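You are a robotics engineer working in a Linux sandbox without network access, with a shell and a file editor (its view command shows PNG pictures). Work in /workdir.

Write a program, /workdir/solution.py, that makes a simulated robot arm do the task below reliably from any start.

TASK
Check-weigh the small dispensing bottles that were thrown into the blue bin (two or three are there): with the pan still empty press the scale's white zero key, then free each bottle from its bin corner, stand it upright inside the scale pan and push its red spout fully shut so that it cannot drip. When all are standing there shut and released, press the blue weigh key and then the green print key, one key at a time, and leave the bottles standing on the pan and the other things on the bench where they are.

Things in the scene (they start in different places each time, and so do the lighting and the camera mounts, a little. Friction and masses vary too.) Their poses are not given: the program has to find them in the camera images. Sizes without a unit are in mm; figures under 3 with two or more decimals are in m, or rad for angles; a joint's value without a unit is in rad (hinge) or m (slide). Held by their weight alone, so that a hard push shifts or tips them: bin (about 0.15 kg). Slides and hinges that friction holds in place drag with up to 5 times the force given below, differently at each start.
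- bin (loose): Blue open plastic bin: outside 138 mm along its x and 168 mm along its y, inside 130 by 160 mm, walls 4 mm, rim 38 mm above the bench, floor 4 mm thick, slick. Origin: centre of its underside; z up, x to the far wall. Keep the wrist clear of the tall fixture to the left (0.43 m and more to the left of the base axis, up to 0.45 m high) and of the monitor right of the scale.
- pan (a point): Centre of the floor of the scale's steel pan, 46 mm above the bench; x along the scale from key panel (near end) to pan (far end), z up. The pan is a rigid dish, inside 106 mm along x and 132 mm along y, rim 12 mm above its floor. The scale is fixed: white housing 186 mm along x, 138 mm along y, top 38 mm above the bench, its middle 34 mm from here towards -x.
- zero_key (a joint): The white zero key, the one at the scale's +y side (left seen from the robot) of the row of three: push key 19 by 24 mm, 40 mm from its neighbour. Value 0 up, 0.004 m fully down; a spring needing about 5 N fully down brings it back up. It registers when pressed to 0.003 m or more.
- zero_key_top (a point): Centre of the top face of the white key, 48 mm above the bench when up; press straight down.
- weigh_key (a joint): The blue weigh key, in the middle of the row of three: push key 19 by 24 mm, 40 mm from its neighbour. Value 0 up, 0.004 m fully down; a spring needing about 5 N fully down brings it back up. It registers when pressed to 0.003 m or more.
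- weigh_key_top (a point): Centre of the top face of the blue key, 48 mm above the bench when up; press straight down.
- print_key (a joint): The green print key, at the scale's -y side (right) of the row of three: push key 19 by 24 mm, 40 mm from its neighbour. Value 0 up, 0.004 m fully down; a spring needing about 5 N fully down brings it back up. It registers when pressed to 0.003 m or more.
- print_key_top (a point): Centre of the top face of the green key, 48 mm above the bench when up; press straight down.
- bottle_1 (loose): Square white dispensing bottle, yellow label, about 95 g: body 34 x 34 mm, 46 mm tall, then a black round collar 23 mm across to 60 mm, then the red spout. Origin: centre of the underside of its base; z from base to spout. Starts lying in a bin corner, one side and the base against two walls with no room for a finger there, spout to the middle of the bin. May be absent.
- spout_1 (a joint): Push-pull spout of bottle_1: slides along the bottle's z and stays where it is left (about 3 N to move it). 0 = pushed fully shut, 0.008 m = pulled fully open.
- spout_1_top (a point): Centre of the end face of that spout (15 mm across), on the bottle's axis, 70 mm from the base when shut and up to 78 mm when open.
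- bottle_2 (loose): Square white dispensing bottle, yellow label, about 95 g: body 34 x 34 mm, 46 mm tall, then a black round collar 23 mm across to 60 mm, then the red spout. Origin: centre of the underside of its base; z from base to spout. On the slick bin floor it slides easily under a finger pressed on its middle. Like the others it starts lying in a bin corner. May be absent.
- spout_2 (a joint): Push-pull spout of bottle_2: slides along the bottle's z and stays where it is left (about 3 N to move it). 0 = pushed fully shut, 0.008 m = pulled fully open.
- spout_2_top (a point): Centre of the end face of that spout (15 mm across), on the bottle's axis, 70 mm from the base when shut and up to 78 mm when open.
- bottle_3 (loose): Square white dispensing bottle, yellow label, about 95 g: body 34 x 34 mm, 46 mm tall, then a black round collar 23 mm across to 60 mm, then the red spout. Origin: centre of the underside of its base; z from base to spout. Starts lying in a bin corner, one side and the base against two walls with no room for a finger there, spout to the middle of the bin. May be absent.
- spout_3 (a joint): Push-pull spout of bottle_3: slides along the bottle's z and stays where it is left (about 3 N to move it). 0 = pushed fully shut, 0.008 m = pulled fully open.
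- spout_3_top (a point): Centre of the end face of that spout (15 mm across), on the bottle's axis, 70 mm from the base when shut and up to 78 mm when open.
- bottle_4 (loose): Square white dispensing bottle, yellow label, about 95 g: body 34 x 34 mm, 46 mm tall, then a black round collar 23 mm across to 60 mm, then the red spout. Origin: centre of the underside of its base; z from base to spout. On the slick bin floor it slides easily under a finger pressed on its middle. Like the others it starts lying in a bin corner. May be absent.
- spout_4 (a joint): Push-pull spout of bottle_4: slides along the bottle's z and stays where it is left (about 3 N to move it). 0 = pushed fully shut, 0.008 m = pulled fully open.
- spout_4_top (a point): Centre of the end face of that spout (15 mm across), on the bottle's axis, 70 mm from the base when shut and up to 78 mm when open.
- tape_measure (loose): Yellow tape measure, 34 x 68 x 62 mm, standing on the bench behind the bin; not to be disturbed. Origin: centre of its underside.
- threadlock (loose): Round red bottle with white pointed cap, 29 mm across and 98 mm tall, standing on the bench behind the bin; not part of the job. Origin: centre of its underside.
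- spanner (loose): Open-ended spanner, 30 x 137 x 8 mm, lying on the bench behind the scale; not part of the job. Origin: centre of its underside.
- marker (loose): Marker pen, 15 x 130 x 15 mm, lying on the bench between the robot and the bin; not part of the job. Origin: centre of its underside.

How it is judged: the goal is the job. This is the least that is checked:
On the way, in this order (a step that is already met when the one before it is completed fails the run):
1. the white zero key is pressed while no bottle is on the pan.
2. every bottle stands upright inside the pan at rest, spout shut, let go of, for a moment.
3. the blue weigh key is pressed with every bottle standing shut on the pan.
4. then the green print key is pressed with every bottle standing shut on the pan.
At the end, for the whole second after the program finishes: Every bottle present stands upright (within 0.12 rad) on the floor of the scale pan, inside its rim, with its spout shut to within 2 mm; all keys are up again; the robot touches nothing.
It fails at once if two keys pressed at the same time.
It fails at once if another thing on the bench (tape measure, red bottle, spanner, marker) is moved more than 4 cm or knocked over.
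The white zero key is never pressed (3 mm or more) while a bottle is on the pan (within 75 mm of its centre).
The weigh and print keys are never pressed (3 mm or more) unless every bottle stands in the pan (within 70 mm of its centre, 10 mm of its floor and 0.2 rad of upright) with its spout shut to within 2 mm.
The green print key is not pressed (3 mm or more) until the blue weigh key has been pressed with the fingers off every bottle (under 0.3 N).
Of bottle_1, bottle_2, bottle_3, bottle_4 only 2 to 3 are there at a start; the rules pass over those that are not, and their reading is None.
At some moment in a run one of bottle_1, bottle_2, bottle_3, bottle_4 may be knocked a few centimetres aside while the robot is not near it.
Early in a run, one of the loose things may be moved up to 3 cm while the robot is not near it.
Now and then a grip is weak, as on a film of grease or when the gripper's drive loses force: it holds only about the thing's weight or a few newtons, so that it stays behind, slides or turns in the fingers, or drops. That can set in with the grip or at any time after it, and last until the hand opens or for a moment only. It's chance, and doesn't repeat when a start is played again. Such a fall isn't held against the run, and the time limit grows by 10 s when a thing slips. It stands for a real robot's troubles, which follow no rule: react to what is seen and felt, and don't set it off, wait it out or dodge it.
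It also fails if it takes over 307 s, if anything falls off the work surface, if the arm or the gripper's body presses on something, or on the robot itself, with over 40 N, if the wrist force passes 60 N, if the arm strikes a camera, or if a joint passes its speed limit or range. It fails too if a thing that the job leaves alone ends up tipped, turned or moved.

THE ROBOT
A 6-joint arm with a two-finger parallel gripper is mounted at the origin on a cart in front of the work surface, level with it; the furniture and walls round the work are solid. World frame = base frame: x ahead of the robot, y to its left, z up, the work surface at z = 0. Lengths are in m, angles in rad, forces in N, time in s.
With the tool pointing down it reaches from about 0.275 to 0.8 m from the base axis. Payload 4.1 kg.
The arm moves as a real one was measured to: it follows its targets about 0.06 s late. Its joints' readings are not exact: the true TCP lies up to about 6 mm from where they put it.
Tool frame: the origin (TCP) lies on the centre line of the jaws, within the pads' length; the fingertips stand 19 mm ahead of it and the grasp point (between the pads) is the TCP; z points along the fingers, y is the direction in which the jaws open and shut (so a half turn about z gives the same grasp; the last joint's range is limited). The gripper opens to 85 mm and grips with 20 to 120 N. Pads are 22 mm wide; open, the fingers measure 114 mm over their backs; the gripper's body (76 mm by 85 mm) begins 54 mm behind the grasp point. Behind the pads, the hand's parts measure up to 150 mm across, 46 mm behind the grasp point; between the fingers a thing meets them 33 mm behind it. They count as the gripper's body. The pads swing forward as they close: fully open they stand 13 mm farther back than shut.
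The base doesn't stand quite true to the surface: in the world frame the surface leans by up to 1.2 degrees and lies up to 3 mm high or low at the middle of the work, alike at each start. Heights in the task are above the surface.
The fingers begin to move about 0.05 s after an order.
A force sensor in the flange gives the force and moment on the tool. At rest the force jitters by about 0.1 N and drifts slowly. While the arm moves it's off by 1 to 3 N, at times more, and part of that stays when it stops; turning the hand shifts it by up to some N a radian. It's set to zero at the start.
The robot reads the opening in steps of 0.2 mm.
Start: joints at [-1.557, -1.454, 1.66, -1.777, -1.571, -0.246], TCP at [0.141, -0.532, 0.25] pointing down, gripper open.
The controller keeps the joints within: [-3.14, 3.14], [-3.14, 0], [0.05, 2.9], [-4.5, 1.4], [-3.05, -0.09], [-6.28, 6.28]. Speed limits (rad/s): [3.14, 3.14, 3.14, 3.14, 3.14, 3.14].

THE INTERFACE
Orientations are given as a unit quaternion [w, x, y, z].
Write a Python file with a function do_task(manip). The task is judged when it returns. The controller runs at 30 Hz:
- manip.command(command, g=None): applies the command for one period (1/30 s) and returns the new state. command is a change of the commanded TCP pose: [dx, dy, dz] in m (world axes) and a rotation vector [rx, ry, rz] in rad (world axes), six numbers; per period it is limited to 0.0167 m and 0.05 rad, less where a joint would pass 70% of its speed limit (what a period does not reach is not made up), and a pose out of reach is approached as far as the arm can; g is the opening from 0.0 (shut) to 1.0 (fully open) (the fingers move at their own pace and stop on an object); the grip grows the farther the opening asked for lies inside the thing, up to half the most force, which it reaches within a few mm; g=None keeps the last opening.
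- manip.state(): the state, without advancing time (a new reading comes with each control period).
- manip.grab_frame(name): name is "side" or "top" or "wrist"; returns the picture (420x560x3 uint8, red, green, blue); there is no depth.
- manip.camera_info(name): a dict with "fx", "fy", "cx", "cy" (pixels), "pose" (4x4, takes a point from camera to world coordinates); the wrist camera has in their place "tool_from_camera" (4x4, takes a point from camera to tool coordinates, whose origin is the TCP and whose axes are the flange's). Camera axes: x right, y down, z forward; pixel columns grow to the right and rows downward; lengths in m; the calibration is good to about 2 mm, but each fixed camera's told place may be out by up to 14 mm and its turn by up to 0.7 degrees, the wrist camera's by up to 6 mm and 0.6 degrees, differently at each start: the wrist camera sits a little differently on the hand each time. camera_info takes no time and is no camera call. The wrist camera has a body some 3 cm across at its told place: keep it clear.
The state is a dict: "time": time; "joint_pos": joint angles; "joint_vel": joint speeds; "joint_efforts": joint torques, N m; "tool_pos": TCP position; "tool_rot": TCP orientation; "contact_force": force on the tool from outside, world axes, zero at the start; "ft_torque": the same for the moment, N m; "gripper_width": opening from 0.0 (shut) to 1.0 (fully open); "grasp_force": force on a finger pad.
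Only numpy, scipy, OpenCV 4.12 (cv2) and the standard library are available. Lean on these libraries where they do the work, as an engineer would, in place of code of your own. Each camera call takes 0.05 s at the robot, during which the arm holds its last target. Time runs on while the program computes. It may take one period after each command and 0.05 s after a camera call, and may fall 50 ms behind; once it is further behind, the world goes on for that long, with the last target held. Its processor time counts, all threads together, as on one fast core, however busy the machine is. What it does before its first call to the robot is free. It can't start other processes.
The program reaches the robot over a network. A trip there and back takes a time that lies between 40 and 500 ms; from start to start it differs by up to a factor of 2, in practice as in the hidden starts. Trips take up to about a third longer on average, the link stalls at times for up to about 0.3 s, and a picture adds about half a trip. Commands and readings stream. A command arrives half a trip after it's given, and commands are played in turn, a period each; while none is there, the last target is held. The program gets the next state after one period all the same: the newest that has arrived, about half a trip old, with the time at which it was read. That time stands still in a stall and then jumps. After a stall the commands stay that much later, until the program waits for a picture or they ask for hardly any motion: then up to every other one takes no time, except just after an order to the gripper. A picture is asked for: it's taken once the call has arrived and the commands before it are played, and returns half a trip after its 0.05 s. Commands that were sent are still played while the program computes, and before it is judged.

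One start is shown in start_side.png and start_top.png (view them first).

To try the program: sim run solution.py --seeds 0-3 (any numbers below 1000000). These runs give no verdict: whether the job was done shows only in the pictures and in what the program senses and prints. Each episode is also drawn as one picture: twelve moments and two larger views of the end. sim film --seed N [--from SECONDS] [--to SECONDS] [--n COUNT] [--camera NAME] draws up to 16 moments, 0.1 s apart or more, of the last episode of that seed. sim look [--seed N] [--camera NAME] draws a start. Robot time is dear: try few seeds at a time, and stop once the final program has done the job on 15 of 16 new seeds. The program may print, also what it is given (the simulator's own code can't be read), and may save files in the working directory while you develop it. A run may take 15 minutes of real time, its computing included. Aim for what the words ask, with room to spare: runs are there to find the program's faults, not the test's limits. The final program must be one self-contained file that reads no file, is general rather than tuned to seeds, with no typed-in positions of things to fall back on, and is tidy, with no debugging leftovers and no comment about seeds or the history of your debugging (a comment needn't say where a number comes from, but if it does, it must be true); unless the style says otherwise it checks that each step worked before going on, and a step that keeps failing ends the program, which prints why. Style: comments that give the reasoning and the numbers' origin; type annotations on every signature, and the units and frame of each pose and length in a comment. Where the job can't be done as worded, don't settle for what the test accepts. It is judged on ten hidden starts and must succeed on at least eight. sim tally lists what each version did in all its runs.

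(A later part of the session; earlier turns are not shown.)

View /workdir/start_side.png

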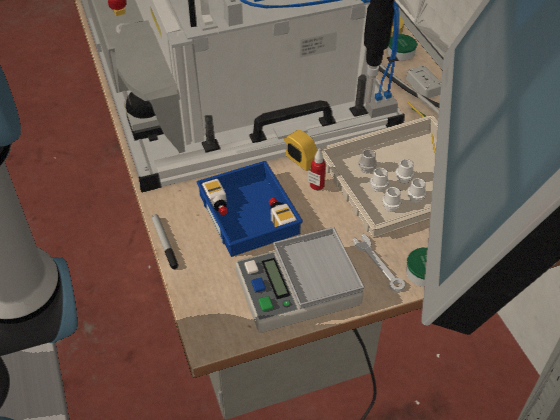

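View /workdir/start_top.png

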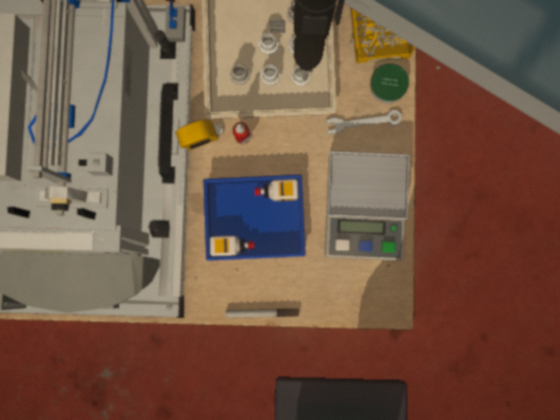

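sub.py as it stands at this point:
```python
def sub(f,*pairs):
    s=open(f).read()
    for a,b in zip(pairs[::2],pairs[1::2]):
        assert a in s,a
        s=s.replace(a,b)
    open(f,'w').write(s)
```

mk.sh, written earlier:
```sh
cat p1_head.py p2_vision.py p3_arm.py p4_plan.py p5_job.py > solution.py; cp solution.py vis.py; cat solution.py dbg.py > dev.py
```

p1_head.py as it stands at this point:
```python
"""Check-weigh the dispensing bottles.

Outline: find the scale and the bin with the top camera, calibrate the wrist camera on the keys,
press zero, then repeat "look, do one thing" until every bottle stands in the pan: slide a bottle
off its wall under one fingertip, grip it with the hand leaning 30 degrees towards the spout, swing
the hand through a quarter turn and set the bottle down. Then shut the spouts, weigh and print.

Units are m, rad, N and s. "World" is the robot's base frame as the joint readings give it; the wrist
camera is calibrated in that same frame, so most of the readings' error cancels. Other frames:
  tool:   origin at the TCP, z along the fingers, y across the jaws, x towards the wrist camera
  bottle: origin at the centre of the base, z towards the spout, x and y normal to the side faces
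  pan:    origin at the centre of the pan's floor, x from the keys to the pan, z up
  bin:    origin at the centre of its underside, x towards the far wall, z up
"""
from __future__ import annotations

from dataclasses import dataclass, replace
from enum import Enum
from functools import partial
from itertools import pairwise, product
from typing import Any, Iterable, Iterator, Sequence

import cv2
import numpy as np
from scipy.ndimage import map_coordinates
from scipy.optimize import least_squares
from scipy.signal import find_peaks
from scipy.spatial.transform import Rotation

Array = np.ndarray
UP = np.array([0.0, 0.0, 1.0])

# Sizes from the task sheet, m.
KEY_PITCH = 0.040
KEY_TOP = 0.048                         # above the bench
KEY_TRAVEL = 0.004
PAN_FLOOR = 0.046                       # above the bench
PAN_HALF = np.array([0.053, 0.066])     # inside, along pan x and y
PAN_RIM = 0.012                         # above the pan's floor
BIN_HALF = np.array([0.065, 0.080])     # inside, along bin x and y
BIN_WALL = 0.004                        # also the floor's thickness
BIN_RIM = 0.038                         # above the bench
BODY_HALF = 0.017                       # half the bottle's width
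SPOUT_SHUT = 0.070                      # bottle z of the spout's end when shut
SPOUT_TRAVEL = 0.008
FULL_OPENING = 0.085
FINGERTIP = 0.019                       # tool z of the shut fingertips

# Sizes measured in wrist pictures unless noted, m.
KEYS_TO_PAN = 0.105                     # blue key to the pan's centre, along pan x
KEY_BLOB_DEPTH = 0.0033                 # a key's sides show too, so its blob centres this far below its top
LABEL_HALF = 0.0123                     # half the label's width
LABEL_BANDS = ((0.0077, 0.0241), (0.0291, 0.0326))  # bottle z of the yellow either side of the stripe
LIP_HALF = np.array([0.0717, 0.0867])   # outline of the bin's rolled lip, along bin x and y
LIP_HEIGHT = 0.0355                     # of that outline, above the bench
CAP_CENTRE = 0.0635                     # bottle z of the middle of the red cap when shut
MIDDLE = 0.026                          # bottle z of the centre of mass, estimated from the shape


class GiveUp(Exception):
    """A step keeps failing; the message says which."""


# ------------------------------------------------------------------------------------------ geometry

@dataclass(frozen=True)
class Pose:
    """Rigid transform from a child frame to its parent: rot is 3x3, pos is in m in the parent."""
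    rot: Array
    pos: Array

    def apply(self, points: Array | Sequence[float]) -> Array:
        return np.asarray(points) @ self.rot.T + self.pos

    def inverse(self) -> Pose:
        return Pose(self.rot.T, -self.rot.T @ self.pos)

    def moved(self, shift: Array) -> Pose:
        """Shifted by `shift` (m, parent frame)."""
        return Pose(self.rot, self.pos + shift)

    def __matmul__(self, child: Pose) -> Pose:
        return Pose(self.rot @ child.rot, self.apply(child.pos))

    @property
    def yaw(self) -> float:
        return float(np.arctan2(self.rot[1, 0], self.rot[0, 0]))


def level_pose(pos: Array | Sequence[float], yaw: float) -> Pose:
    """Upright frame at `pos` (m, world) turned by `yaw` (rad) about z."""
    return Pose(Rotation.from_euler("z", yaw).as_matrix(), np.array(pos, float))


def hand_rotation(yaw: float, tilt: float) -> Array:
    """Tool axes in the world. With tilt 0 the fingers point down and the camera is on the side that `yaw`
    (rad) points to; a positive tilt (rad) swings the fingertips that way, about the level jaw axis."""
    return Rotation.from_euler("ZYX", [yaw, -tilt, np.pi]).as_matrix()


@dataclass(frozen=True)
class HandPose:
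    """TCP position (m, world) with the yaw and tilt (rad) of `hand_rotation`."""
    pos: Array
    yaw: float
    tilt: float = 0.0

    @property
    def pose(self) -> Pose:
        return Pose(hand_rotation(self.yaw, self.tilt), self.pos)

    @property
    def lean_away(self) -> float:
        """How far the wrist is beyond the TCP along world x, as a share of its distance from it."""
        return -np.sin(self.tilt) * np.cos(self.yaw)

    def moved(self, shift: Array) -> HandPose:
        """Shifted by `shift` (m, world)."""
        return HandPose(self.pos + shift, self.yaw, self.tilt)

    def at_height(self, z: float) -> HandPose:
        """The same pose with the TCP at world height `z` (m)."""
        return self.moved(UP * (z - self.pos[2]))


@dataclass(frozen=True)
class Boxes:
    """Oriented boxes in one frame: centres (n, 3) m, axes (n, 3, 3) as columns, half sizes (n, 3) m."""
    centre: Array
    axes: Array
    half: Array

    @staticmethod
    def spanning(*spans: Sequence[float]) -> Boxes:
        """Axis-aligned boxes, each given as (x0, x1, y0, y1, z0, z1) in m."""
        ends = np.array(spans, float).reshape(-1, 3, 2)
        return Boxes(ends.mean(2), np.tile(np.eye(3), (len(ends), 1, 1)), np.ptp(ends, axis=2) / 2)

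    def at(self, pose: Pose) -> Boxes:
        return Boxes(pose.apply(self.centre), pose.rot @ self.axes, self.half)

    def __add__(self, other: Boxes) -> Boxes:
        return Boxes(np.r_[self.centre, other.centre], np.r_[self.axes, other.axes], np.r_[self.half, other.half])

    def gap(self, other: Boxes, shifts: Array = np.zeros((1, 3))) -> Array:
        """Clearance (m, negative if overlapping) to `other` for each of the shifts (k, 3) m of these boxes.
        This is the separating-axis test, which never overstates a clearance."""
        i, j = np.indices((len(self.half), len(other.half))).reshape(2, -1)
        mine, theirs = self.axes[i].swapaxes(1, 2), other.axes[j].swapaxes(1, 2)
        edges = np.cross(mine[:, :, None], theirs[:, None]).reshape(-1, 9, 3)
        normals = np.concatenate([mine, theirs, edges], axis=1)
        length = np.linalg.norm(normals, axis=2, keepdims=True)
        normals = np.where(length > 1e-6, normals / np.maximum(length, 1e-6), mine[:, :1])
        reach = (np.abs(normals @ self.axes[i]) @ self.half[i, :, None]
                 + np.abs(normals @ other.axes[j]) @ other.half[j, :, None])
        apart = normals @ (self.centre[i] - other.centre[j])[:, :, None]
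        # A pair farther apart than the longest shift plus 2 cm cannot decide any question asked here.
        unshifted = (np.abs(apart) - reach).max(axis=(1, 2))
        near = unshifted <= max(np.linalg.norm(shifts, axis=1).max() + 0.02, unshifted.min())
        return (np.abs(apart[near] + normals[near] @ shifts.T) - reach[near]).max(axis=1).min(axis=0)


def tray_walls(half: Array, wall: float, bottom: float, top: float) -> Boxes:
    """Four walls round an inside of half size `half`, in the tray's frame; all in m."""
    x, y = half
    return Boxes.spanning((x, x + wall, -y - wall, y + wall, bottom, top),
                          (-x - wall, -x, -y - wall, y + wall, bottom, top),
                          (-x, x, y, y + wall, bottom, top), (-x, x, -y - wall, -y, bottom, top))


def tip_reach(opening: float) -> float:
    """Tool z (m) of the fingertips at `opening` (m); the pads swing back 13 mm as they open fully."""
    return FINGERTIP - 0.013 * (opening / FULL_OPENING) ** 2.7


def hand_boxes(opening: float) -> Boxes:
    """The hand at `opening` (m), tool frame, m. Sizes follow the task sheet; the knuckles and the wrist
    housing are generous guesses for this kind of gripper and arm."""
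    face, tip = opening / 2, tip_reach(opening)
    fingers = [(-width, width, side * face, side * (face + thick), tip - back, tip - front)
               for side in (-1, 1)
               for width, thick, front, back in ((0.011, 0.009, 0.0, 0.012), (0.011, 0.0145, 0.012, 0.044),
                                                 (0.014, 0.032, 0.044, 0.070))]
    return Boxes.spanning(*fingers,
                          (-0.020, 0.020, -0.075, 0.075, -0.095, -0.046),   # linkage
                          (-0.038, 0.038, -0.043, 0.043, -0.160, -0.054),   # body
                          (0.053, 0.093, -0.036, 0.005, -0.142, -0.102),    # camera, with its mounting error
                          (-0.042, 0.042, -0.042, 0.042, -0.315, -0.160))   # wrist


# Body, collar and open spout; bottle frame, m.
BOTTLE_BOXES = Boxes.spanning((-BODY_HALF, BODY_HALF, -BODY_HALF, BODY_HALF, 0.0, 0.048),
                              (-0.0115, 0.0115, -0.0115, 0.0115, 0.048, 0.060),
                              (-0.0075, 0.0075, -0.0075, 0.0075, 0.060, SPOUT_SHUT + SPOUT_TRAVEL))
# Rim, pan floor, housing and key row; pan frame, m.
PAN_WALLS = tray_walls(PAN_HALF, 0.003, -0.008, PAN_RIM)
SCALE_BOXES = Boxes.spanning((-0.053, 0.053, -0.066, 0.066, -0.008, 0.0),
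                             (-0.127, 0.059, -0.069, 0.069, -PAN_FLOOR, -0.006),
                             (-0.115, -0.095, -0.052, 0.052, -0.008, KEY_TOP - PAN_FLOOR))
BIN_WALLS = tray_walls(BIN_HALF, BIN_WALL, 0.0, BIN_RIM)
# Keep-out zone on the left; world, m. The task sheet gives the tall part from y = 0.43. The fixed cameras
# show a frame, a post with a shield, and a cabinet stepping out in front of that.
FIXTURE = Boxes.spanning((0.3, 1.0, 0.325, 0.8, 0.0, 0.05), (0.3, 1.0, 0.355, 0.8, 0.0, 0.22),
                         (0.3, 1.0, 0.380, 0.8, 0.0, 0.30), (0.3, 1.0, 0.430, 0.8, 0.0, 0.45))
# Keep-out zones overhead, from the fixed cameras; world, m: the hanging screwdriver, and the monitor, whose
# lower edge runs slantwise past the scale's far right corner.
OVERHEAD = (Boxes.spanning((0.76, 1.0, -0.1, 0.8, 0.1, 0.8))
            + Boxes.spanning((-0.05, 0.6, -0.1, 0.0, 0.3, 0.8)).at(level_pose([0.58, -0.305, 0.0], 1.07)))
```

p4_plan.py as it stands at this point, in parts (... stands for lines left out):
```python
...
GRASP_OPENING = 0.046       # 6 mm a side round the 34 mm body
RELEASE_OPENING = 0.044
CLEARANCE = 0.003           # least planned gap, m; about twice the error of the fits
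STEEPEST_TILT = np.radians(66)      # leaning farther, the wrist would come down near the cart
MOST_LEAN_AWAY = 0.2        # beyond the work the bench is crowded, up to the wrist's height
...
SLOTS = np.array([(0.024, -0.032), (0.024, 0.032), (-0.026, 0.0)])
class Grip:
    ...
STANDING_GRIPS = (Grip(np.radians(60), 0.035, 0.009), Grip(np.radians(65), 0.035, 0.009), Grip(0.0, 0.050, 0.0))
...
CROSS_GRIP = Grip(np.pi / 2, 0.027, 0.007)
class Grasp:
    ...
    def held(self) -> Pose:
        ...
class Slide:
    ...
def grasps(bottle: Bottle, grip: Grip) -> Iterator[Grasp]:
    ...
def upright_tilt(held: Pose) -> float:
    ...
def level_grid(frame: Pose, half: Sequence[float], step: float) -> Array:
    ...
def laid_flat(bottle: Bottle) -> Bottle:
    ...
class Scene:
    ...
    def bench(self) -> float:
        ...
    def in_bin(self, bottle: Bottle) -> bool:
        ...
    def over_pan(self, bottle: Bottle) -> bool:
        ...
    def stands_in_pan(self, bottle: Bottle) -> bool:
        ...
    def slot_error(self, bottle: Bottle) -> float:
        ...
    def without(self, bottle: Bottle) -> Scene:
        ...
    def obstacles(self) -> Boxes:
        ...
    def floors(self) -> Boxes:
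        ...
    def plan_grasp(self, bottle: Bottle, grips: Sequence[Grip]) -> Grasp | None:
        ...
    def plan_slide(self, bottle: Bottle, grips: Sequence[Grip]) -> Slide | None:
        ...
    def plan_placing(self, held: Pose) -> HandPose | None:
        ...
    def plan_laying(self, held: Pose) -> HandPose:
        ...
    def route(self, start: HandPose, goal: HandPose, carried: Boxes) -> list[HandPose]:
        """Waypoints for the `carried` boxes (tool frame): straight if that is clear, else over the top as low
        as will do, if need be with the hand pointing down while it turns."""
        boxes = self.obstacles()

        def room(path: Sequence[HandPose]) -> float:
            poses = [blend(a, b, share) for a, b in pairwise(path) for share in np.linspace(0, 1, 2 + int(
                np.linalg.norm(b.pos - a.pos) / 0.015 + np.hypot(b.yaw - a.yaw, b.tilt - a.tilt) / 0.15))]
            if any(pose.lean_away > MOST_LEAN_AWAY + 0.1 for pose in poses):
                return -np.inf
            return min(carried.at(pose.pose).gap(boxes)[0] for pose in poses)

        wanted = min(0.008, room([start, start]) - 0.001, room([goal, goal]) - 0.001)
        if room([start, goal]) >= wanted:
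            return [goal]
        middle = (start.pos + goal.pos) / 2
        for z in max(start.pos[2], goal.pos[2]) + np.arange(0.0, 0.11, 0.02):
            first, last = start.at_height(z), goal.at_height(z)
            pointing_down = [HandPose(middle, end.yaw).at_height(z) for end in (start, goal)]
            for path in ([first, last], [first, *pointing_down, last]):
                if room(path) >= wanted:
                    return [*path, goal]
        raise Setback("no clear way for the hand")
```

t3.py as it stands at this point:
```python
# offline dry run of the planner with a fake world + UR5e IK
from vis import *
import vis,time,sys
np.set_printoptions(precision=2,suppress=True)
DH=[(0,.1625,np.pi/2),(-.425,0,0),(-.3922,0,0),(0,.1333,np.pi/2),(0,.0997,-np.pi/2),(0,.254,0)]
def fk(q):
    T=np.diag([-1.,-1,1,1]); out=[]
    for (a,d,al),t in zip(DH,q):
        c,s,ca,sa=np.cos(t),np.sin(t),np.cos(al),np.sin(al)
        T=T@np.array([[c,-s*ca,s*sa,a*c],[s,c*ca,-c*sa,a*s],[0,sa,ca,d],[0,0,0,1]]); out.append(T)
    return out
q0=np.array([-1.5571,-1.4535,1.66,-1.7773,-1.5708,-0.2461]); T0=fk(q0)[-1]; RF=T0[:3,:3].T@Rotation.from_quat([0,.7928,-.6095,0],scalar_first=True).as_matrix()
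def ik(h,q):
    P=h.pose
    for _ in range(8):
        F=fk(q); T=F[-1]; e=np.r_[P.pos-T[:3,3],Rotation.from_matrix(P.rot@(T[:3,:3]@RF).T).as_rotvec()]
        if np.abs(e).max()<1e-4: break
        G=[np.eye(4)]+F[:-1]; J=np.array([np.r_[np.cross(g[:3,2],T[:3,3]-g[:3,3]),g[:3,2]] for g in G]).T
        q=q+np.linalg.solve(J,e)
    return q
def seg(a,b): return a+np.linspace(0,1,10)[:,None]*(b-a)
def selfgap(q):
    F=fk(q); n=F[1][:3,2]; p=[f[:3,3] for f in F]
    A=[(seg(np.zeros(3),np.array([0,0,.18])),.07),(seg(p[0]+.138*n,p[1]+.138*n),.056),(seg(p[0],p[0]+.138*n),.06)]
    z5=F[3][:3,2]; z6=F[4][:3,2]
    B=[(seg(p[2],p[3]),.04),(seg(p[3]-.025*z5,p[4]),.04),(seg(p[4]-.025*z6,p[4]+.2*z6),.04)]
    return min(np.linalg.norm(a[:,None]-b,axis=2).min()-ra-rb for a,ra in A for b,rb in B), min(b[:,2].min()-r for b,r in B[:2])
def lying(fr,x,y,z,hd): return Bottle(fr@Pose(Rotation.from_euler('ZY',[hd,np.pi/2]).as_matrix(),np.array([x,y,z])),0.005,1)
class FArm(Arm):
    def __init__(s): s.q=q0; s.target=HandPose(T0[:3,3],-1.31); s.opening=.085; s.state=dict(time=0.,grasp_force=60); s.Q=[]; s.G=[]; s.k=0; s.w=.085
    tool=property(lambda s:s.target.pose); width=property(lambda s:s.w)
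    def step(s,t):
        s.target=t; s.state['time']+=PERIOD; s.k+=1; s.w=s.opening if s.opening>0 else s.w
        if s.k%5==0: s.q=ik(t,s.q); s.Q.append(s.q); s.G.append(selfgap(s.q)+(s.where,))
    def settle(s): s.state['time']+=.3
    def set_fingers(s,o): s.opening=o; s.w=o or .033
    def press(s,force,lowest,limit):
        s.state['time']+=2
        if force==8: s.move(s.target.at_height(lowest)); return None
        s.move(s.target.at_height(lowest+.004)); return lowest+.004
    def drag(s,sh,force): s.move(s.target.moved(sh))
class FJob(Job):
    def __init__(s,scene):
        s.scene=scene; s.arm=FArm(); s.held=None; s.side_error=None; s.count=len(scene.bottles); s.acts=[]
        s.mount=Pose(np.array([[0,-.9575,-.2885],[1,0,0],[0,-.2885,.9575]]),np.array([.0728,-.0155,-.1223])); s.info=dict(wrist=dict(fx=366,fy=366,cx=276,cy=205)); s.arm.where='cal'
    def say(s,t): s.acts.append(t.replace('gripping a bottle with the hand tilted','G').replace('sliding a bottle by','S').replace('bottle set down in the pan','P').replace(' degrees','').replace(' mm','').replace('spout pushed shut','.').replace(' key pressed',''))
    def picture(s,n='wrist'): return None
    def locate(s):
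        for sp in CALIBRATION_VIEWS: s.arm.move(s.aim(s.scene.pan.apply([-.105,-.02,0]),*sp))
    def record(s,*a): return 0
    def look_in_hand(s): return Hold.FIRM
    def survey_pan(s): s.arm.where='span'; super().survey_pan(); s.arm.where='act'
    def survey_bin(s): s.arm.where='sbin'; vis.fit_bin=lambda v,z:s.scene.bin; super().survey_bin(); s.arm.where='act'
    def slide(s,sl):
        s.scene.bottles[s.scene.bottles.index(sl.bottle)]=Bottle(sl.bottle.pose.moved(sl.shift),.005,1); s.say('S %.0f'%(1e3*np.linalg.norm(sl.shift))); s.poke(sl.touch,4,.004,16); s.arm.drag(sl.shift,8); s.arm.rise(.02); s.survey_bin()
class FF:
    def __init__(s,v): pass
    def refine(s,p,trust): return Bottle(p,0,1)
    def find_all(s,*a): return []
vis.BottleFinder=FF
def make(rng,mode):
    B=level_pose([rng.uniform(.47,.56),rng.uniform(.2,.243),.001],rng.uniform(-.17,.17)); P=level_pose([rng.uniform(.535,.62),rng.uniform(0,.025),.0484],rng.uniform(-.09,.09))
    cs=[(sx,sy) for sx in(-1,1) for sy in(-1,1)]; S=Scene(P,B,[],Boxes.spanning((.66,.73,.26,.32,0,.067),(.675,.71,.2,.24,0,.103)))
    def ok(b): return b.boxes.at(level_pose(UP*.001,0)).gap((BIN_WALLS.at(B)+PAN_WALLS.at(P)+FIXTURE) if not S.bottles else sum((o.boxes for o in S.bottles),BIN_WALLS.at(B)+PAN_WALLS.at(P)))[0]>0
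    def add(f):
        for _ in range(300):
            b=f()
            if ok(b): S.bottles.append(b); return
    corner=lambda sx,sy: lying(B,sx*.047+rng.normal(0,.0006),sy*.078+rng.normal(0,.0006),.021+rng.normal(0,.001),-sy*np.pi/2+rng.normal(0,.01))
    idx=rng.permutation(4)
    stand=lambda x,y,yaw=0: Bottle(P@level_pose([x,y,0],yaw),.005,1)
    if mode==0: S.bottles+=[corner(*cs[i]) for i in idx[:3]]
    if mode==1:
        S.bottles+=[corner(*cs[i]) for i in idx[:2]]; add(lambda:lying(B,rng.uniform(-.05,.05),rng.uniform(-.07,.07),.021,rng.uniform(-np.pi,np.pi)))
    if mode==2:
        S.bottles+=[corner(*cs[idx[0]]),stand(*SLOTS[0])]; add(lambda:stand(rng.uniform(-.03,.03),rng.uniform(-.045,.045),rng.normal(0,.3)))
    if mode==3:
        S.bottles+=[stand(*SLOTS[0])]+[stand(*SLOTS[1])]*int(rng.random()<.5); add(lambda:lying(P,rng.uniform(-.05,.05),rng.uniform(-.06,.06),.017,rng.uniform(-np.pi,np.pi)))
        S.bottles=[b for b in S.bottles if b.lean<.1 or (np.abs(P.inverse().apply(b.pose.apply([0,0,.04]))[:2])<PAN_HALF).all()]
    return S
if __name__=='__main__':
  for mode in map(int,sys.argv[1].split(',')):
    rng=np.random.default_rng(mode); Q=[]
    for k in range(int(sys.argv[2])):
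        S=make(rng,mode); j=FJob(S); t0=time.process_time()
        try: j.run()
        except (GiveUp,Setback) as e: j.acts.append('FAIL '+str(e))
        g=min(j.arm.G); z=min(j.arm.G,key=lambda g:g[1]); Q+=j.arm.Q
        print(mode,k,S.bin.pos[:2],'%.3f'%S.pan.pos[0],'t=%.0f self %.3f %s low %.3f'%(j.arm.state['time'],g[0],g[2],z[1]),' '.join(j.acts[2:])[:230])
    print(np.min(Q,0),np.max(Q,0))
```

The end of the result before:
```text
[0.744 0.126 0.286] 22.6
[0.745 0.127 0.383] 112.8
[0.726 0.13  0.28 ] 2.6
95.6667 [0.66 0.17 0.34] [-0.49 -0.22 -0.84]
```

```bash
cd /workdir; python3 - <<'E'
from sub import sub
sub('p1_head.py',"""the hanging screwdriver, and the monitor, whose
# lower edge runs slantwise past the scale's far right corner.
OVERHEAD = (Boxes.spanning((0.76, 1.0, -0.1, 0.8, 0.1, 0.8))""","""the hanging screwdriver, the back of the bench,
# and the monitor, whose lower edge runs slantwise past the scale's far right corner.
OVERHEAD = (Boxes.spanning((0.705, 0.8, 0.09, 0.17, 0.24, 0.8), (0.76, 1.0, -0.1, 0.8, 0.1, 0.8))""")
sub('p4_plan.py',"""        middle = (start.pos + goal.pos) / 2
""","""        # Places to turn: on the way, or between the bin and the scale, away from the fixture.
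        pivots = ((start.pos + goal.pos) / 2, (self.bin.pos + self.pan.pos) / 2)
""","""            pointing_down = [HandPose(middle, end.yaw).at_height(z) for end in (start, goal)]
            for path in ([first, last], [first, *pointing_down, last]):
""","""            turns = [[HandPose(pivot, end.yaw).at_height(z) for end in (start, goal)] for pivot in pivots]
            for path in ([first, *turn, last] for turn in [[], *turns]):
""")
sub('t3.py',"if __name__=='__main__':","""_r=Scene.route
def rr(s,a,b,c):
    try: r=_r(s,a,b,c)
    except Setback: print('  NOROUTE',a,b); raise
    return r
Scene.route=rr
if __name__=='__main__':""")
E
sh mk.sh;  for m in 0 1 2 3; do python3 t3.py $m 30 > d/o$m.txt 2>&1 & done; wait; cat d/o[0123].txt | grep -v done; cat d/o?.txt | grep -c done; grep setback d/o?.txt | cut -c1-200; for m in 0 1 2 3; do grep -o 't=[0-9]*' d/o$m.txt | cut -c3- | sort -n | sed -n '1p;15p;$p' | xargs; done;  cat d/o?.txt | grep -o 'self [0-9.-]*' | sort | head -2; cat d/o?.txt | grep -o 'low [0-9.-]*' | sort | head -2
```

```text
[-1.55 -2.17  1.48 -4.42 -2.09 -1.83] [ 0.43 -0.88  2.68 -1.67 -0.93  2.03]
[-1.55 -2.14  1.48 -4.39 -2.09 -2.83] [ 0.41 -0.88  2.67 -1.67 -0.89  3.11]
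[-1.55 -2.16  1.42 -4.38 -2.67 -1.83] [ 0.52 -0.88  2.66 -1.47 -0.79  2.35]
  NOROUTE HandPose(pos=array([0.56, 0.22, 0.12]), yaw=np.float64(0.049143912135389156), tilt=np.float64(-3.443362291339339e-50)) HandPose(pos=array([ 0.64, -0.01,  0.12]), yaw=np.float64(0.049143912135389184), tilt=np.float64(-3.443362291339339e-50))
  NOROUTE HandPose(pos=array([0.56, 0.22, 0.12]), yaw=np.float64(0.049143912135389156), tilt=np.float64(-3.443362291339339e-50)) HandPose(pos=array([ 0.64, -0.01,  0.12]), yaw=np.float64(0.049143912135389184), tilt=np.float64(-3.443362291339339e-50))
  NOROUTE HandPose(pos=array([0.56, 0.22, 0.12]), yaw=np.float64(0.049143912135389156), tilt=np.float64(-3.443362291339339e-50)) HandPose(pos=array([ 0.64, -0.01,  0.12]), yaw=np.float64(0.049143912135389184), tilt=np.float64(-3.443362291339339e-50))
  NOROUTE HandPose(pos=array([0.56, 0.22, 0.12]), yaw=np.float64(0.049143912135389156), tilt=np.float64(-3.443362291339339e-50)) HandPose(pos=array([ 0.64, -0.01,  0.12]), yaw=np.float64(0.049143912135389184), tilt=np.float64(-3.443362291339339e-50))
  NOROUTE HandPose(pos=array([0.56, 0.22, 0.12]), yaw=np.float64(0.049143912135389156), tilt=np.float64(-3.443362291339339e-50)) HandPose(pos=array([ 0.64, -0.01,  0.12]), yaw=np.float64(0.049143912135389184), tilt=np.float64(-3.443362291339339e-50))
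  NOROUTE HandPose(pos=array([0.56, 0.22, 0.12]), yaw=np.float64(0.049143912135389156), tilt=np.float64(-3.443362291339339e-50)) HandPose(pos=array([ 0.64, -0.01,  0.12]), yaw=np.float64(0.049143912135389184), tilt=np.float64(-3.443362291339339e-50))
  NOROUTE HandPose(pos=array([0.56, 0.22, 0.12]), yaw=np.float64(0.049143912135389156), tilt=np.float64(-3.443362291339339e-50)) HandPose(pos=array([ 0.64, -0.01,  0.12]), yaw=np.float64(0.049143912135389184), tilt=np.float64(-3.443362291339339e-50))
  NOROUTE HandPose(pos=array([0.56, 0.22, 0.12]), yaw=np.float64(0.049143912135389156), tilt=np.float64(-3.443362291339339e-50)) HandPose(pos=array([ 0.64, -0.01,  0.12]), yaw=np.float64(0.049143912135389184), tilt=np.float64(-3.443362291339339e-50))
  NOROUTE HandPose(pos=array([0.56, 0.22, 0.12]), yaw=np.float64(0.049143912135389156), tilt=np.float64(-3.443362291339339e-50)) HandPose(pos=array([ 0.64, -0.01,  0.12]), yaw=np.float64(0.049143912135389184), tilt=np.float64(-3.443362291339339e-50))
3 5 [0.56 0.22] 0.612 t=184 self 0.122 cal low 0.245 G 0 G 0 G 0 setback: no clear way for the hand G 0 setback: no clear way for the hand G 0 setback: no clear way for the hand G 0 setback: no clear way for the hand G 0 setback: no clear way for the hand G 0 setback: no clear way f
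  NOROUTE HandPose(pos=array([0.41, 0.26, 0.15]), yaw=np.float64(0.055443695021659696), tilt=np.float64(0.2)) HandPose(pos=array([0.63, 0.04, 0.15]), yaw=0.03571059709963659, tilt=np.float64(0.0))
  NOROUTE HandPose(pos=array([0.63, 0.04, 0.15]), yaw=np.float64(0.03571059709963659), tilt=np.float64(0.0)) HandPose(pos=array([0.47, 0.23, 0.12]), yaw=-1.5153526317732369, tilt=np.float64(3.851859888774472e-34))
  NOROUTE HandPose(pos=array([0.63, 0.04, 0.16]), yaw=np.float64(0.03571059709963659), tilt=np.float64(0.0)) HandPose(pos=array([0.47, 0.23, 0.12]), yaw=-1.5153526317732369, tilt=np.float64(3.851859888774472e-34))
  NOROUTE HandPose(pos=array([0.63, 0.04, 0.17]), yaw=np.float64(0.03571059709963659), tilt=np.float64(0.0)) HandPose(pos=array([0.47, 0.23, 0.12]), yaw=-1.5153526317732369, tilt=np.float64(3.851859888774472e-34))
  NOROUTE HandPose(pos=array([0.63, 0.04, 0.18]), yaw=np.float64(0.03571059709963659), tilt=np.float64(0.0)) HandPose(pos=array([0.47, 0.23, 0.12]), yaw=-1.5153526317732369, tilt=np.float64(3.851859888774472e-34))
  NOROUTE HandPose(pos=array([0.63, 0.04, 0.19]), yaw=np.float64(0.03571059709963659), tilt=np.float64(0.0)) HandPose(pos=array([0.47, 0.23, 0.12]), yaw=-1.5153526317732369, tilt=np.float64(3.851859888774472e-34))
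  NOROUTE HandPose(pos=array([0.63, 0.04, 0.2 ]), yaw=np.float64(0.03571059709963659), tilt=np.float64(0.0)) HandPose(pos=array([0.47, 0.23, 0.12]), yaw=-1.5153526317732369, tilt=np.float64(3.851859888774472e-34))
  NOROUTE HandPose(pos=array([0.63, 0.04, 0.21]), yaw=np.float64(0.03571059709963659), tilt=np.float64(0.0)) HandPose(pos=array([0.47, 0.23, 0.12]), yaw=-1.5153526317732369, tilt=np.float64(3.851859888774472e-34))
  NOROUTE HandPose(pos=array([0.63, 0.04, 0.22]), yaw=np.float64(0.03571059709963659), tilt=np.float64(0.0)) HandPose(pos=array([0.47, 0.23, 0.12]), yaw=-1.5153526317732369, tilt=np.float64(3.851859888774472e-34))
3 10 [0.47 0.23] 0.609 t=28 self 0.120 cal low 0.211 G 0 setback: no clear way for the hand G 0 setback: no clear way for the hand setback: no clear way for the hand setback: no clear way for the hand setback: no clear way for the hand setback: no clear way for the hand setback: no 
  NOROUTE HandPose(pos=array([ 0.63, -0.03,  0.15]), yaw=np.float64(-0.027371937153457274), tilt=np.float64(0.0)) HandPose(pos=array([0.49, 0.22, 0.12]), yaw=-1.6173411869208014, tilt=np.float64(0.0))
  NOROUTE HandPose(pos=array([0.49, 0.22, 0.12]), yaw=np.float64(-0.027371937153457315), tilt=np.float64(0.0)) HandPose(pos=array([ 0.63, -0.03,  0.12]), yaw=np.float64(-0.027371937153457274), tilt=np.float64(0.0))
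  NOROUTE HandPose(pos=array([0.49, 0.22, 0.12]), yaw=np.float64(-0.027371937153457315), tilt=np.float64(1.232595164407831e-32)) HandPose(pos=array([ 0.63, -0.03,  0.12]), yaw=np.float64(-0.027371937153457274), tilt=np.float64(1.232595164407831e-32))
  NOROUTE HandPose(pos=array([0.49, 0.22, 0.12]), yaw=np.float64(-0.027371937153457315), tilt=np.float64(0.0)) HandPose(pos=array([ 0.63, -0.03,  0.12]), yaw=np.float64(-0.027371937153457274), tilt=np.float64(0.0))
  NOROUTE HandPose(pos=array([0.49, 0.22, 0.12]), yaw=np.float64(-0.027371937153457315), tilt=np.float64(1.232595164407831e-32)) HandPose(pos=array([ 0.63, -0.03,  0.12]), yaw=np.float64(-0.027371937153457274), tilt=np.float64(1.232595164407831e-32))
  NOROUTE HandPose(pos=array([0.49, 0.22, 0.12]), yaw=np.float64(-0.027371937153457315), tilt=np.float64(0.0)) HandPose(pos=array([ 0.63, -0.03,  0.12]), yaw=np.float64(-0.027371937153457274), tilt=np.float64(0.0))
  NOROUTE HandPose(pos=array([0.49, 0.22, 0.12]), yaw=np.float64(-0.027371937153457315), tilt=np.float64(1.232595164407831e-32)) HandPose(pos=array([ 0.63, -0.03,  0.12]), yaw=np.float64(-0.027371937153457274), tilt=np.float64(1.232595164407831e-32))
  NOROUTE HandPose(pos=array([0.49, 0.22, 0.12]), yaw=np.float64(-0.027371937153457315), tilt=np.float64(0.0)) HandPose(pos=array([ 0.63, -0.03,  0.12]), yaw=np.float64(-0.027371937153457274), tilt=np.float64(0.0))
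  NOROUTE HandPose(pos=array([0.49, 0.22, 0.12]), yaw=np.float64(-0.027371937153457315), tilt=np.float64(1.232595164407831e-32)) HandPose(pos=array([ 0.63, -0.03,  0.12]), yaw=np.float64(-0.027371937153457274), tilt=np.float64(1.232595164407831e-32))
3 11 [0.49 0.22] 0.610 t=185 self 0.120 cal low 0.211 G 0 setback: no clear way for the hand G 0 G 0 setback: no clear way for the hand G 0 setback: no clear way for the hand G 0 setback: no clear way for the hand G 0 setback: no clear way for the hand G 0 setback: no clear way for t
  NOROUTE HandPose(pos=array([0.51, 0.2 , 0.12]), yaw=np.float64(-0.0011836349938552093), tilt=np.float64(-2.293042347692984e-49)) HandPose(pos=array([0.64, 0.05, 0.12]), yaw=np.float64(-0.0011836349938551957), tilt=np.float64(-2.293042347692984e-49))
  NOROUTE HandPose(pos=array([0.51, 0.2 , 0.12]), yaw=np.float64(-0.0011836349938552093), tilt=np.float64(-1.1465211738464921e-49)) HandPose(pos=array([0.64, 0.05, 0.12]), yaw=np.float64(-0.0011836349938551957), tilt=np.float64(-1.1465211738464921e-49))
  NOROUTE HandPose(pos=array([0.51, 0.2 , 0.12]), yaw=np.float64(-0.0011836349938552093), tilt=np.float64(-1.1465211738464921e-49)) HandPose(pos=array([0.64, 0.05, 0.12]), yaw=np.float64(-0.0011836349938551957), tilt=np.float64(-1.1465211738464921e-49))
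  NOROUTE HandPose(pos=array([0.51, 0.2 , 0.12]), yaw=np.float64(-0.0011836349938552093), tilt=np.float64(-1.1465211738464921e-49)) HandPose(pos=array([0.64, 0.05, 0.12]), yaw=np.float64(-0.0011836349938551957), tilt=np.float64(-1.1465211738464921e-49))
  NOROUTE HandPose(pos=array([0.51, 0.2 , 0.12]), yaw=np.float64(-0.0011836349938552093), tilt=np.float64(-1.1465211738464921e-49)) HandPose(pos=array([0.64, 0.05, 0.12]), yaw=np.float64(-0.0011836349938551957), tilt=np.float64(-1.1465211738464921e-49))
  NOROUTE HandPose(pos=array([0.51, 0.2 , 0.12]), yaw=np.float64(-0.0011836349938552093), tilt=np.float64(-1.1465211738464921e-49)) HandPose(pos=array([0.64, 0.05, 0.12]), yaw=np.float64(-0.0011836349938551957), tilt=np.float64(-1.1465211738464921e-49))
  NOROUTE HandPose(pos=array([0.51, 0.2 , 0.12]), yaw=np.float64(-0.0011836349938552093), tilt=np.float64(-1.1465211738464921e-49)) HandPose(pos=array([0.64, 0.05, 0.12]), yaw=np.float64(-0.0011836349938551957), tilt=np.float64(-1.1465211738464921e-49))
  NOROUTE HandPose(pos=array([0.51, 0.2 , 0.12]), yaw=np.float64(-0.0011836349938552093), tilt=np.float64(-1.1465211738464921e-49)) HandPose(pos=array([0.64, 0.05, 0.12]), yaw=np.float64(-0.0011836349938551957), tilt=np.float64(-1.1465211738464921e-49))
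  NOROUTE HandPose(pos=array([0.51, 0.2 , 0.12]), yaw=np.float64(-0.0011836349938552093), tilt=np.float64(-1.1465211738464921e-49)) HandPose(pos=array([0.64, 0.05, 0.12]), yaw=np.float64(-0.0011836349938551957), tilt=np.float64(-1.1465211738464921e-49))
3 15 [0.51 0.2 ] 0.613 t=199 self 0.122 cal low 0.211 G 0 G 0 G 0 setback: no clear way for the hand G 0 setback: no clear way for the hand G 0 setback: no clear way for the hand G 0 setback: no clear way for the hand G 0 setback: no clear way for the hand G 0 setback: no clear way f
  NOROUTE HandPose(pos=array([0.46, 0.26, 0.15]), yaw=np.float64(-0.09382235566426245), tilt=np.float64(0.2)) HandPose(pos=array([0.64, 0.04, 0.15]), yaw=0.07168236103412742, tilt=np.float64(0.0))
  NOROUTE HandPose(pos=array([0.64, 0.04, 0.15]), yaw=np.float64(0.07168236103412742), tilt=np.float64(0.0)) HandPose(pos=array([0.52, 0.23, 0.12]), yaw=-1.664618682459159, tilt=np.float64(-7.703719777548945e-34))
  NOROUTE HandPose(pos=array([0.64, 0.04, 0.16]), yaw=np.float64(0.07168236103412742), tilt=np.float64(0.0)) HandPose(pos=array([0.52, 0.23, 0.12]), yaw=-1.664618682459159, tilt=np.float64(-7.703719777548945e-34))
  NOROUTE HandPose(pos=array([0.64, 0.04, 0.17]), yaw=np.float64(0.07168236103412742), tilt=np.float64(0.0)) HandPose(pos=array([0.52, 0.23, 0.12]), yaw=-1.664618682459159, tilt=np.float64(-7.703719777548945e-34))
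  NOROUTE HandPose(pos=array([0.64, 0.04, 0.18]), yaw=np.float64(0.07168236103412742), tilt=np.float64(0.0)) HandPose(pos=array([0.52, 0.23, 0.12]), yaw=-1.664618682459159, tilt=np.float64(-7.703719777548945e-34))
  NOROUTE HandPose(pos=array([0.64, 0.04, 0.19]), yaw=np.float64(0.07168236103412742), tilt=np.float64(0.0)) HandPose(pos=array([0.52, 0.23, 0.12]), yaw=-1.664618682459159, tilt=np.float64(-7.703719777548945e-34))
  NOROUTE HandPose(pos=array([0.64, 0.04, 0.2 ]), yaw=np.float64(0.07168236103412742), tilt=np.float64(0.0)) HandPose(pos=array([0.52, 0.23, 0.12]), yaw=-1.664618682459159, tilt=np.float64(-7.703719777548945e-34))
  NOROUTE HandPose(pos=array([0.64, 0.04, 0.21]), yaw=np.float64(0.07168236103412742), tilt=np.float64(0.0)) HandPose(pos=array([0.52, 0.23, 0.12]), yaw=-1.664618682459159, tilt=np.float64(-7.703719777548945e-34))
  NOROUTE HandPose(pos=array([0.64, 0.04, 0.22]), yaw=np.float64(0.07168236103412742), tilt=np.float64(0.0)) HandPose(pos=array([0.52, 0.23, 0.12]), yaw=-1.664618682459159, tilt=np.float64(-7.703719777548945e-34))
3 16 [0.52 0.23] 0.617 t=28 self 0.127 cal low 0.211 G 0 setback: no clear way for the hand G 0 setback: no clear way for the hand setback: no clear way for the hand setback: no clear way for the hand setback: no clear way for the hand setback: no clear way for the hand setback: no 
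  NOROUTE HandPose(pos=array([0.47, 0.2 , 0.12]), yaw=np.float64(-0.08088291178846574), tilt=np.float64(0.0)) HandPose(pos=array([0.64, 0.05, 0.12]), yaw=np.float64(-0.08088291178846566), tilt=np.float64(0.0))
  NOROUTE HandPose(pos=array([0.47, 0.2 , 0.12]), yaw=np.float64(-0.08088291178846574), tilt=np.float64(0.0)) HandPose(pos=array([0.64, 0.05, 0.12]), yaw=np.float64(-0.08088291178846566), tilt=np.float64(0.0))
  NOROUTE HandPose(pos=array([0.47, 0.2 , 0.12]), yaw=np.float64(-0.08088291178846574), tilt=np.float64(0.0)) HandPose(pos=array([0.64, 0.05, 0.12]), yaw=np.float64(-0.08088291178846566), tilt=np.float64(0.0))
  NOROUTE HandPose(pos=array([0.47, 0.2 , 0.12]), yaw=np.float64(-0.08088291178846574), tilt=np.float64(0.0)) HandPose(pos=array([0.64, 0.05, 0.12]), yaw=np.float64(-0.08088291178846566), tilt=np.float64(0.0))
  NOROUTE HandPose(pos=array([0.47, 0.2 , 0.12]), yaw=np.float64(-0.08088291178846574), tilt=np.float64(0.0)) HandPose(pos=array([0.64, 0.05, 0.12]), yaw=np.float64(-0.08088291178846566), tilt=np.float64(0.0))
  NOROUTE HandPose(pos=array([0.47, 0.2 , 0.12]), yaw=np.float64(-0.08088291178846574), tilt=np.float64(0.0)) HandPose(pos=array([0.64, 0.05, 0.12]), yaw=np.float64(-0.08088291178846566), tilt=np.float64(0.0))
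  NOROUTE HandPose(pos=array([0.47, 0.2 , 0.12]), yaw=np.float64(-0.08088291178846574), tilt=np.float64(0.0)) HandPose(pos=array([0.64, 0.05, 0.12]), yaw=np.float64(-0.08088291178846566), tilt=np.float64(0.0))
  NOROUTE HandPose(pos=array([0.47, 0.2 , 0.12]), yaw=np.float64(-0.08088291178846574), tilt=np.float64(0.0)) HandPose(pos=array([0.64, 0.05, 0.12]), yaw=np.float64(-0.08088291178846566), tilt=np.float64(0.0))
  NOROUTE HandPose(pos=array([0.47, 0.2 , 0.12]), yaw=np.float64(-0.08088291178846574), tilt=np.float64(0.0)) HandPose(pos=array([0.64, 0.05, 0.12]), yaw=np.float64(-0.08088291178846566), tilt=np.float64(0.0))
3 22 [0.47 0.2 ] 0.612 t=205 self 0.120 cal low 0.211 G 0 G 0 G 0 setback: no clear way for the hand G 0 setback: no clear way for the hand G 0 setback: no clear way for the hand G 0 setback: no clear way for the hand G 0 setback: no clear way for the hand G 0 setback: no clear way f
  NOROUTE HandPose(pos=array([0.44, 0.23, 0.15]), yaw=np.float64(0.06355876878670547), tilt=np.float64(0.2)) HandPose(pos=array([0.65, 0.05, 0.15]), yaw=-0.08431183808669872, tilt=np.float64(0.0))
  NOROUTE HandPose(pos=array([0.65, 0.05, 0.15]), yaw=np.float64(-0.08431183808669872), tilt=np.float64(0.0)) HandPose(pos=array([0.5 , 0.21, 0.12]), yaw=-1.5072375580081911, tilt=np.float64(7.703719777548945e-34))
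  NOROUTE HandPose(pos=array([0.65, 0.05, 0.16]), yaw=np.float64(-0.08431183808669872), tilt=np.float64(0.0)) HandPose(pos=array([0.5 , 0.21, 0.12]), yaw=-1.5072375580081911, tilt=np.float64(7.703719777548945e-34))
  NOROUTE HandPose(pos=array([0.65, 0.05, 0.17]), yaw=np.float64(-0.08431183808669872), tilt=np.float64(0.0)) HandPose(pos=array([0.5 , 0.21, 0.12]), yaw=-1.5072375580081911, tilt=np.float64(7.703719777548945e-34))
  NOROUTE HandPose(pos=array([0.65, 0.05, 0.18]), yaw=np.float64(-0.08431183808669872), tilt=np.float64(0.0)) HandPose(pos=array([0.5 , 0.21, 0.12]), yaw=-1.5072375580081911, tilt=np.float64(7.703719777548945e-34))
  NOROUTE HandPose(pos=array([0.65, 0.05, 0.19]), yaw=np.float64(-0.08431183808669872), tilt=np.float64(0.0)) HandPose(pos=array([0.5 , 0.21, 0.12]), yaw=-1.5072375580081911, tilt=np.float64(7.703719777548945e-34))
  NOROUTE HandPose(pos=array([0.65, 0.05, 0.2 ]), yaw=np.float64(-0.08431183808669872), tilt=np.float64(0.0)) HandPose(pos=array([0.5 , 0.21, 0.12]), yaw=-1.5072375580081911, tilt=np.float64(7.703719777548945e-34))
  NOROUTE HandPose(pos=array([0.65, 0.05, 0.21]), yaw=np.float64(-0.08431183808669872), tilt=np.float64(0.0)) HandPose(pos=array([0.5 , 0.21, 0.12]), yaw=-1.5072375580081911, tilt=np.float64(7.703719777548945e-34))
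  NOROUTE HandPose(pos=array([0.65, 0.05, 0.22]), yaw=np.float64(-0.08431183808669872), tilt=np.float64(0.0)) HandPose(pos=array([0.5 , 0.21, 0.12]), yaw=-1.5072375580081911, tilt=np.float64(7.703719777548945e-34))
3 23 [0.5  0.21] 0.619 t=28 self 0.125 cal low 0.211 G 0 setback: no clear way for the hand G 0 setback: no clear way for the hand setback: no clear way for the hand setback: no clear way for the hand setback: no clear way for the hand setback: no clear way for the hand setback: no 
  NOROUTE HandPose(pos=array([0.52, 0.23, 0.12]), yaw=np.float64(0.04219604537511468), tilt=np.float64(1.232595164407831e-32)) HandPose(pos=array([0.63, 0.04, 0.12]), yaw=np.float64(0.04219604537511465), tilt=np.float64(1.232595164407831e-32))
  NOROUTE HandPose(pos=array([0.52, 0.23, 0.12]), yaw=np.float64(0.04219604537511468), tilt=np.float64(1.232595164407831e-32)) HandPose(pos=array([0.63, 0.04, 0.12]), yaw=np.float64(0.04219604537511465), tilt=np.float64(1.232595164407831e-32))
  NOROUTE HandPose(pos=array([0.52, 0.23, 0.12]), yaw=np.float64(0.04219604537511468), tilt=np.float64(1.232595164407831e-32)) HandPose(pos=array([0.63, 0.04, 0.12]), yaw=np.float64(0.04219604537511465), tilt=np.float64(1.232595164407831e-32))
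  NOROUTE HandPose(pos=array([0.52, 0.23, 0.12]), yaw=np.float64(0.04219604537511468), tilt=np.float64(1.232595164407831e-32)) HandPose(pos=array([0.63, 0.04, 0.12]), yaw=np.float64(0.04219604537511465), tilt=np.float64(1.232595164407831e-32))
  NOROUTE HandPose(pos=array([0.52, 0.23, 0.12]), yaw=np.float64(0.04219604537511468), tilt=np.float64(1.232595164407831e-32)) HandPose(pos=array([0.63, 0.04, 0.12]), yaw=np.float64(0.04219604537511465), tilt=np.float64(1.232595164407831e-32))
  NOROUTE HandPose(pos=array([0.52, 0.23, 0.12]), yaw=np.float64(0.04219604537511468), tilt=np.float64(1.232595164407831e-32)) HandPose(pos=array([0.63, 0.04, 0.12]), yaw=np.float64(0.04219604537511465), tilt=np.float64(1.232595164407831e-32))
  NOROUTE HandPose(pos=array([0.52, 0.23, 0.12]), yaw=np.float64(0.04219604537511468), tilt=np.float64(1.232595164407831e-32)) HandPose(pos=array([0.63, 0.04, 0.12]), yaw=np.float64(0.04219604537511465), tilt=np.float64(1.232595164407831e-32))
  NOROUTE HandPose(pos=array([0.52, 0.23, 0.12]), yaw=np.float64(0.04219604537511468), tilt=np.float64(1.232595164407831e-32)) HandPose(pos=array([0.63, 0.04, 0.12]), yaw=np.float64(0.04219604537511465), tilt=np.float64(1.232595164407831e-32))
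  NOROUTE HandPose(pos=array([0.52, 0.23, 0.12]), yaw=np.float64(0.04219604537511468), tilt=np.float64(1.232595164407831e-32)) HandPose(pos=array([0.63, 0.04, 0.12]), yaw=np.float64(0.04219604537511465), tilt=np.float64(1.232595164407831e-32))
3 25 [0.52 0.23] 0.604 t=204 self 0.117 cal low 0.211 G 0 G 0 G 0 setback: no clear way for the hand G 0 setback: no clear way for the hand G 0 setback: no clear way for the hand G 0 setback: no clear way for the hand G 0 setback: no clear way for the hand G 0 setback: no clear way f
[-1.55 -2.16  1.43 -4.42 -2.6  -3.3 ] [ 0.49 -0.88  2.66 -1.61 -0.95  2.2 ]
112
d/o3.txt:3 5 [0.56 0.22] 0.612 t=184 self 0.122 cal low 0.245 G 0 G 0 G 0 setback: no clear way for the hand G 0 setback: no clear way for the hand G 0 setback: no clear way for the hand G 0 setback: 
d/o3.txt:3 10 [0.47 0.23] 0.609 t=28 self 0.120 cal low 0.211 G 0 setback: no clear way for the hand G 0 setback: no clear way for the hand setback: no clear way for the hand setback: no clear way for
d/o3.txt:3 11 [0.49 0.22] 0.610 t=185 self 0.120 cal low 0.211 G 0 setback: no clear way for the hand G 0 G 0 setback: no clear way for the hand G 0 setback: no clear way for the hand G 0 setback: no 
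d/o3.txt:3 15 [0.51 0.2 ] 0.613 t=199 self 0.122 cal low 0.211 G 0 G 0 G 0 setback: no clear way for the hand G 0 setback: no clear way for the hand G 0 setback: no clear way for the hand G 0 setback:
d/o3.txt:3 16 [0.52 0.23] 0.617 t=28 self 0.127 cal low 0.211 G 0 setback: no clear way for the hand G 0 setback: no clear way for the hand setback: no clear way for the hand setback: no clear way for
d/o3.txt:3 22 [0.47 0.2 ] 0.612 t=205 self 0.120 cal low 0.211 G 0 G 0 G 0 setback: no clear way for the hand G 0 setback: no clear way for the hand G 0 setback: no clear way for the hand G 0 setback:
d/o3.txt:3 23 [0.5  0.21] 0.619 t=28 self 0.125 cal low 0.211 G 0 setback: no clear way for the hand G 0 setback: no clear way for the hand setback: no clear way for the hand setback: no clear way for
d/o3.txt:3 25 [0.52 0.23] 0.604 t=204 self 0.117 cal low 0.211 G 0 G 0 G 0 setback: no clear way for the hand G 0 setback: no clear way for the hand G 0 setback: no clear way for the hand G 0 setback:
113 114 127
105 113 139
63 67 75
205
self 0.054
self 0.056
low 0.039
low 0.039
```

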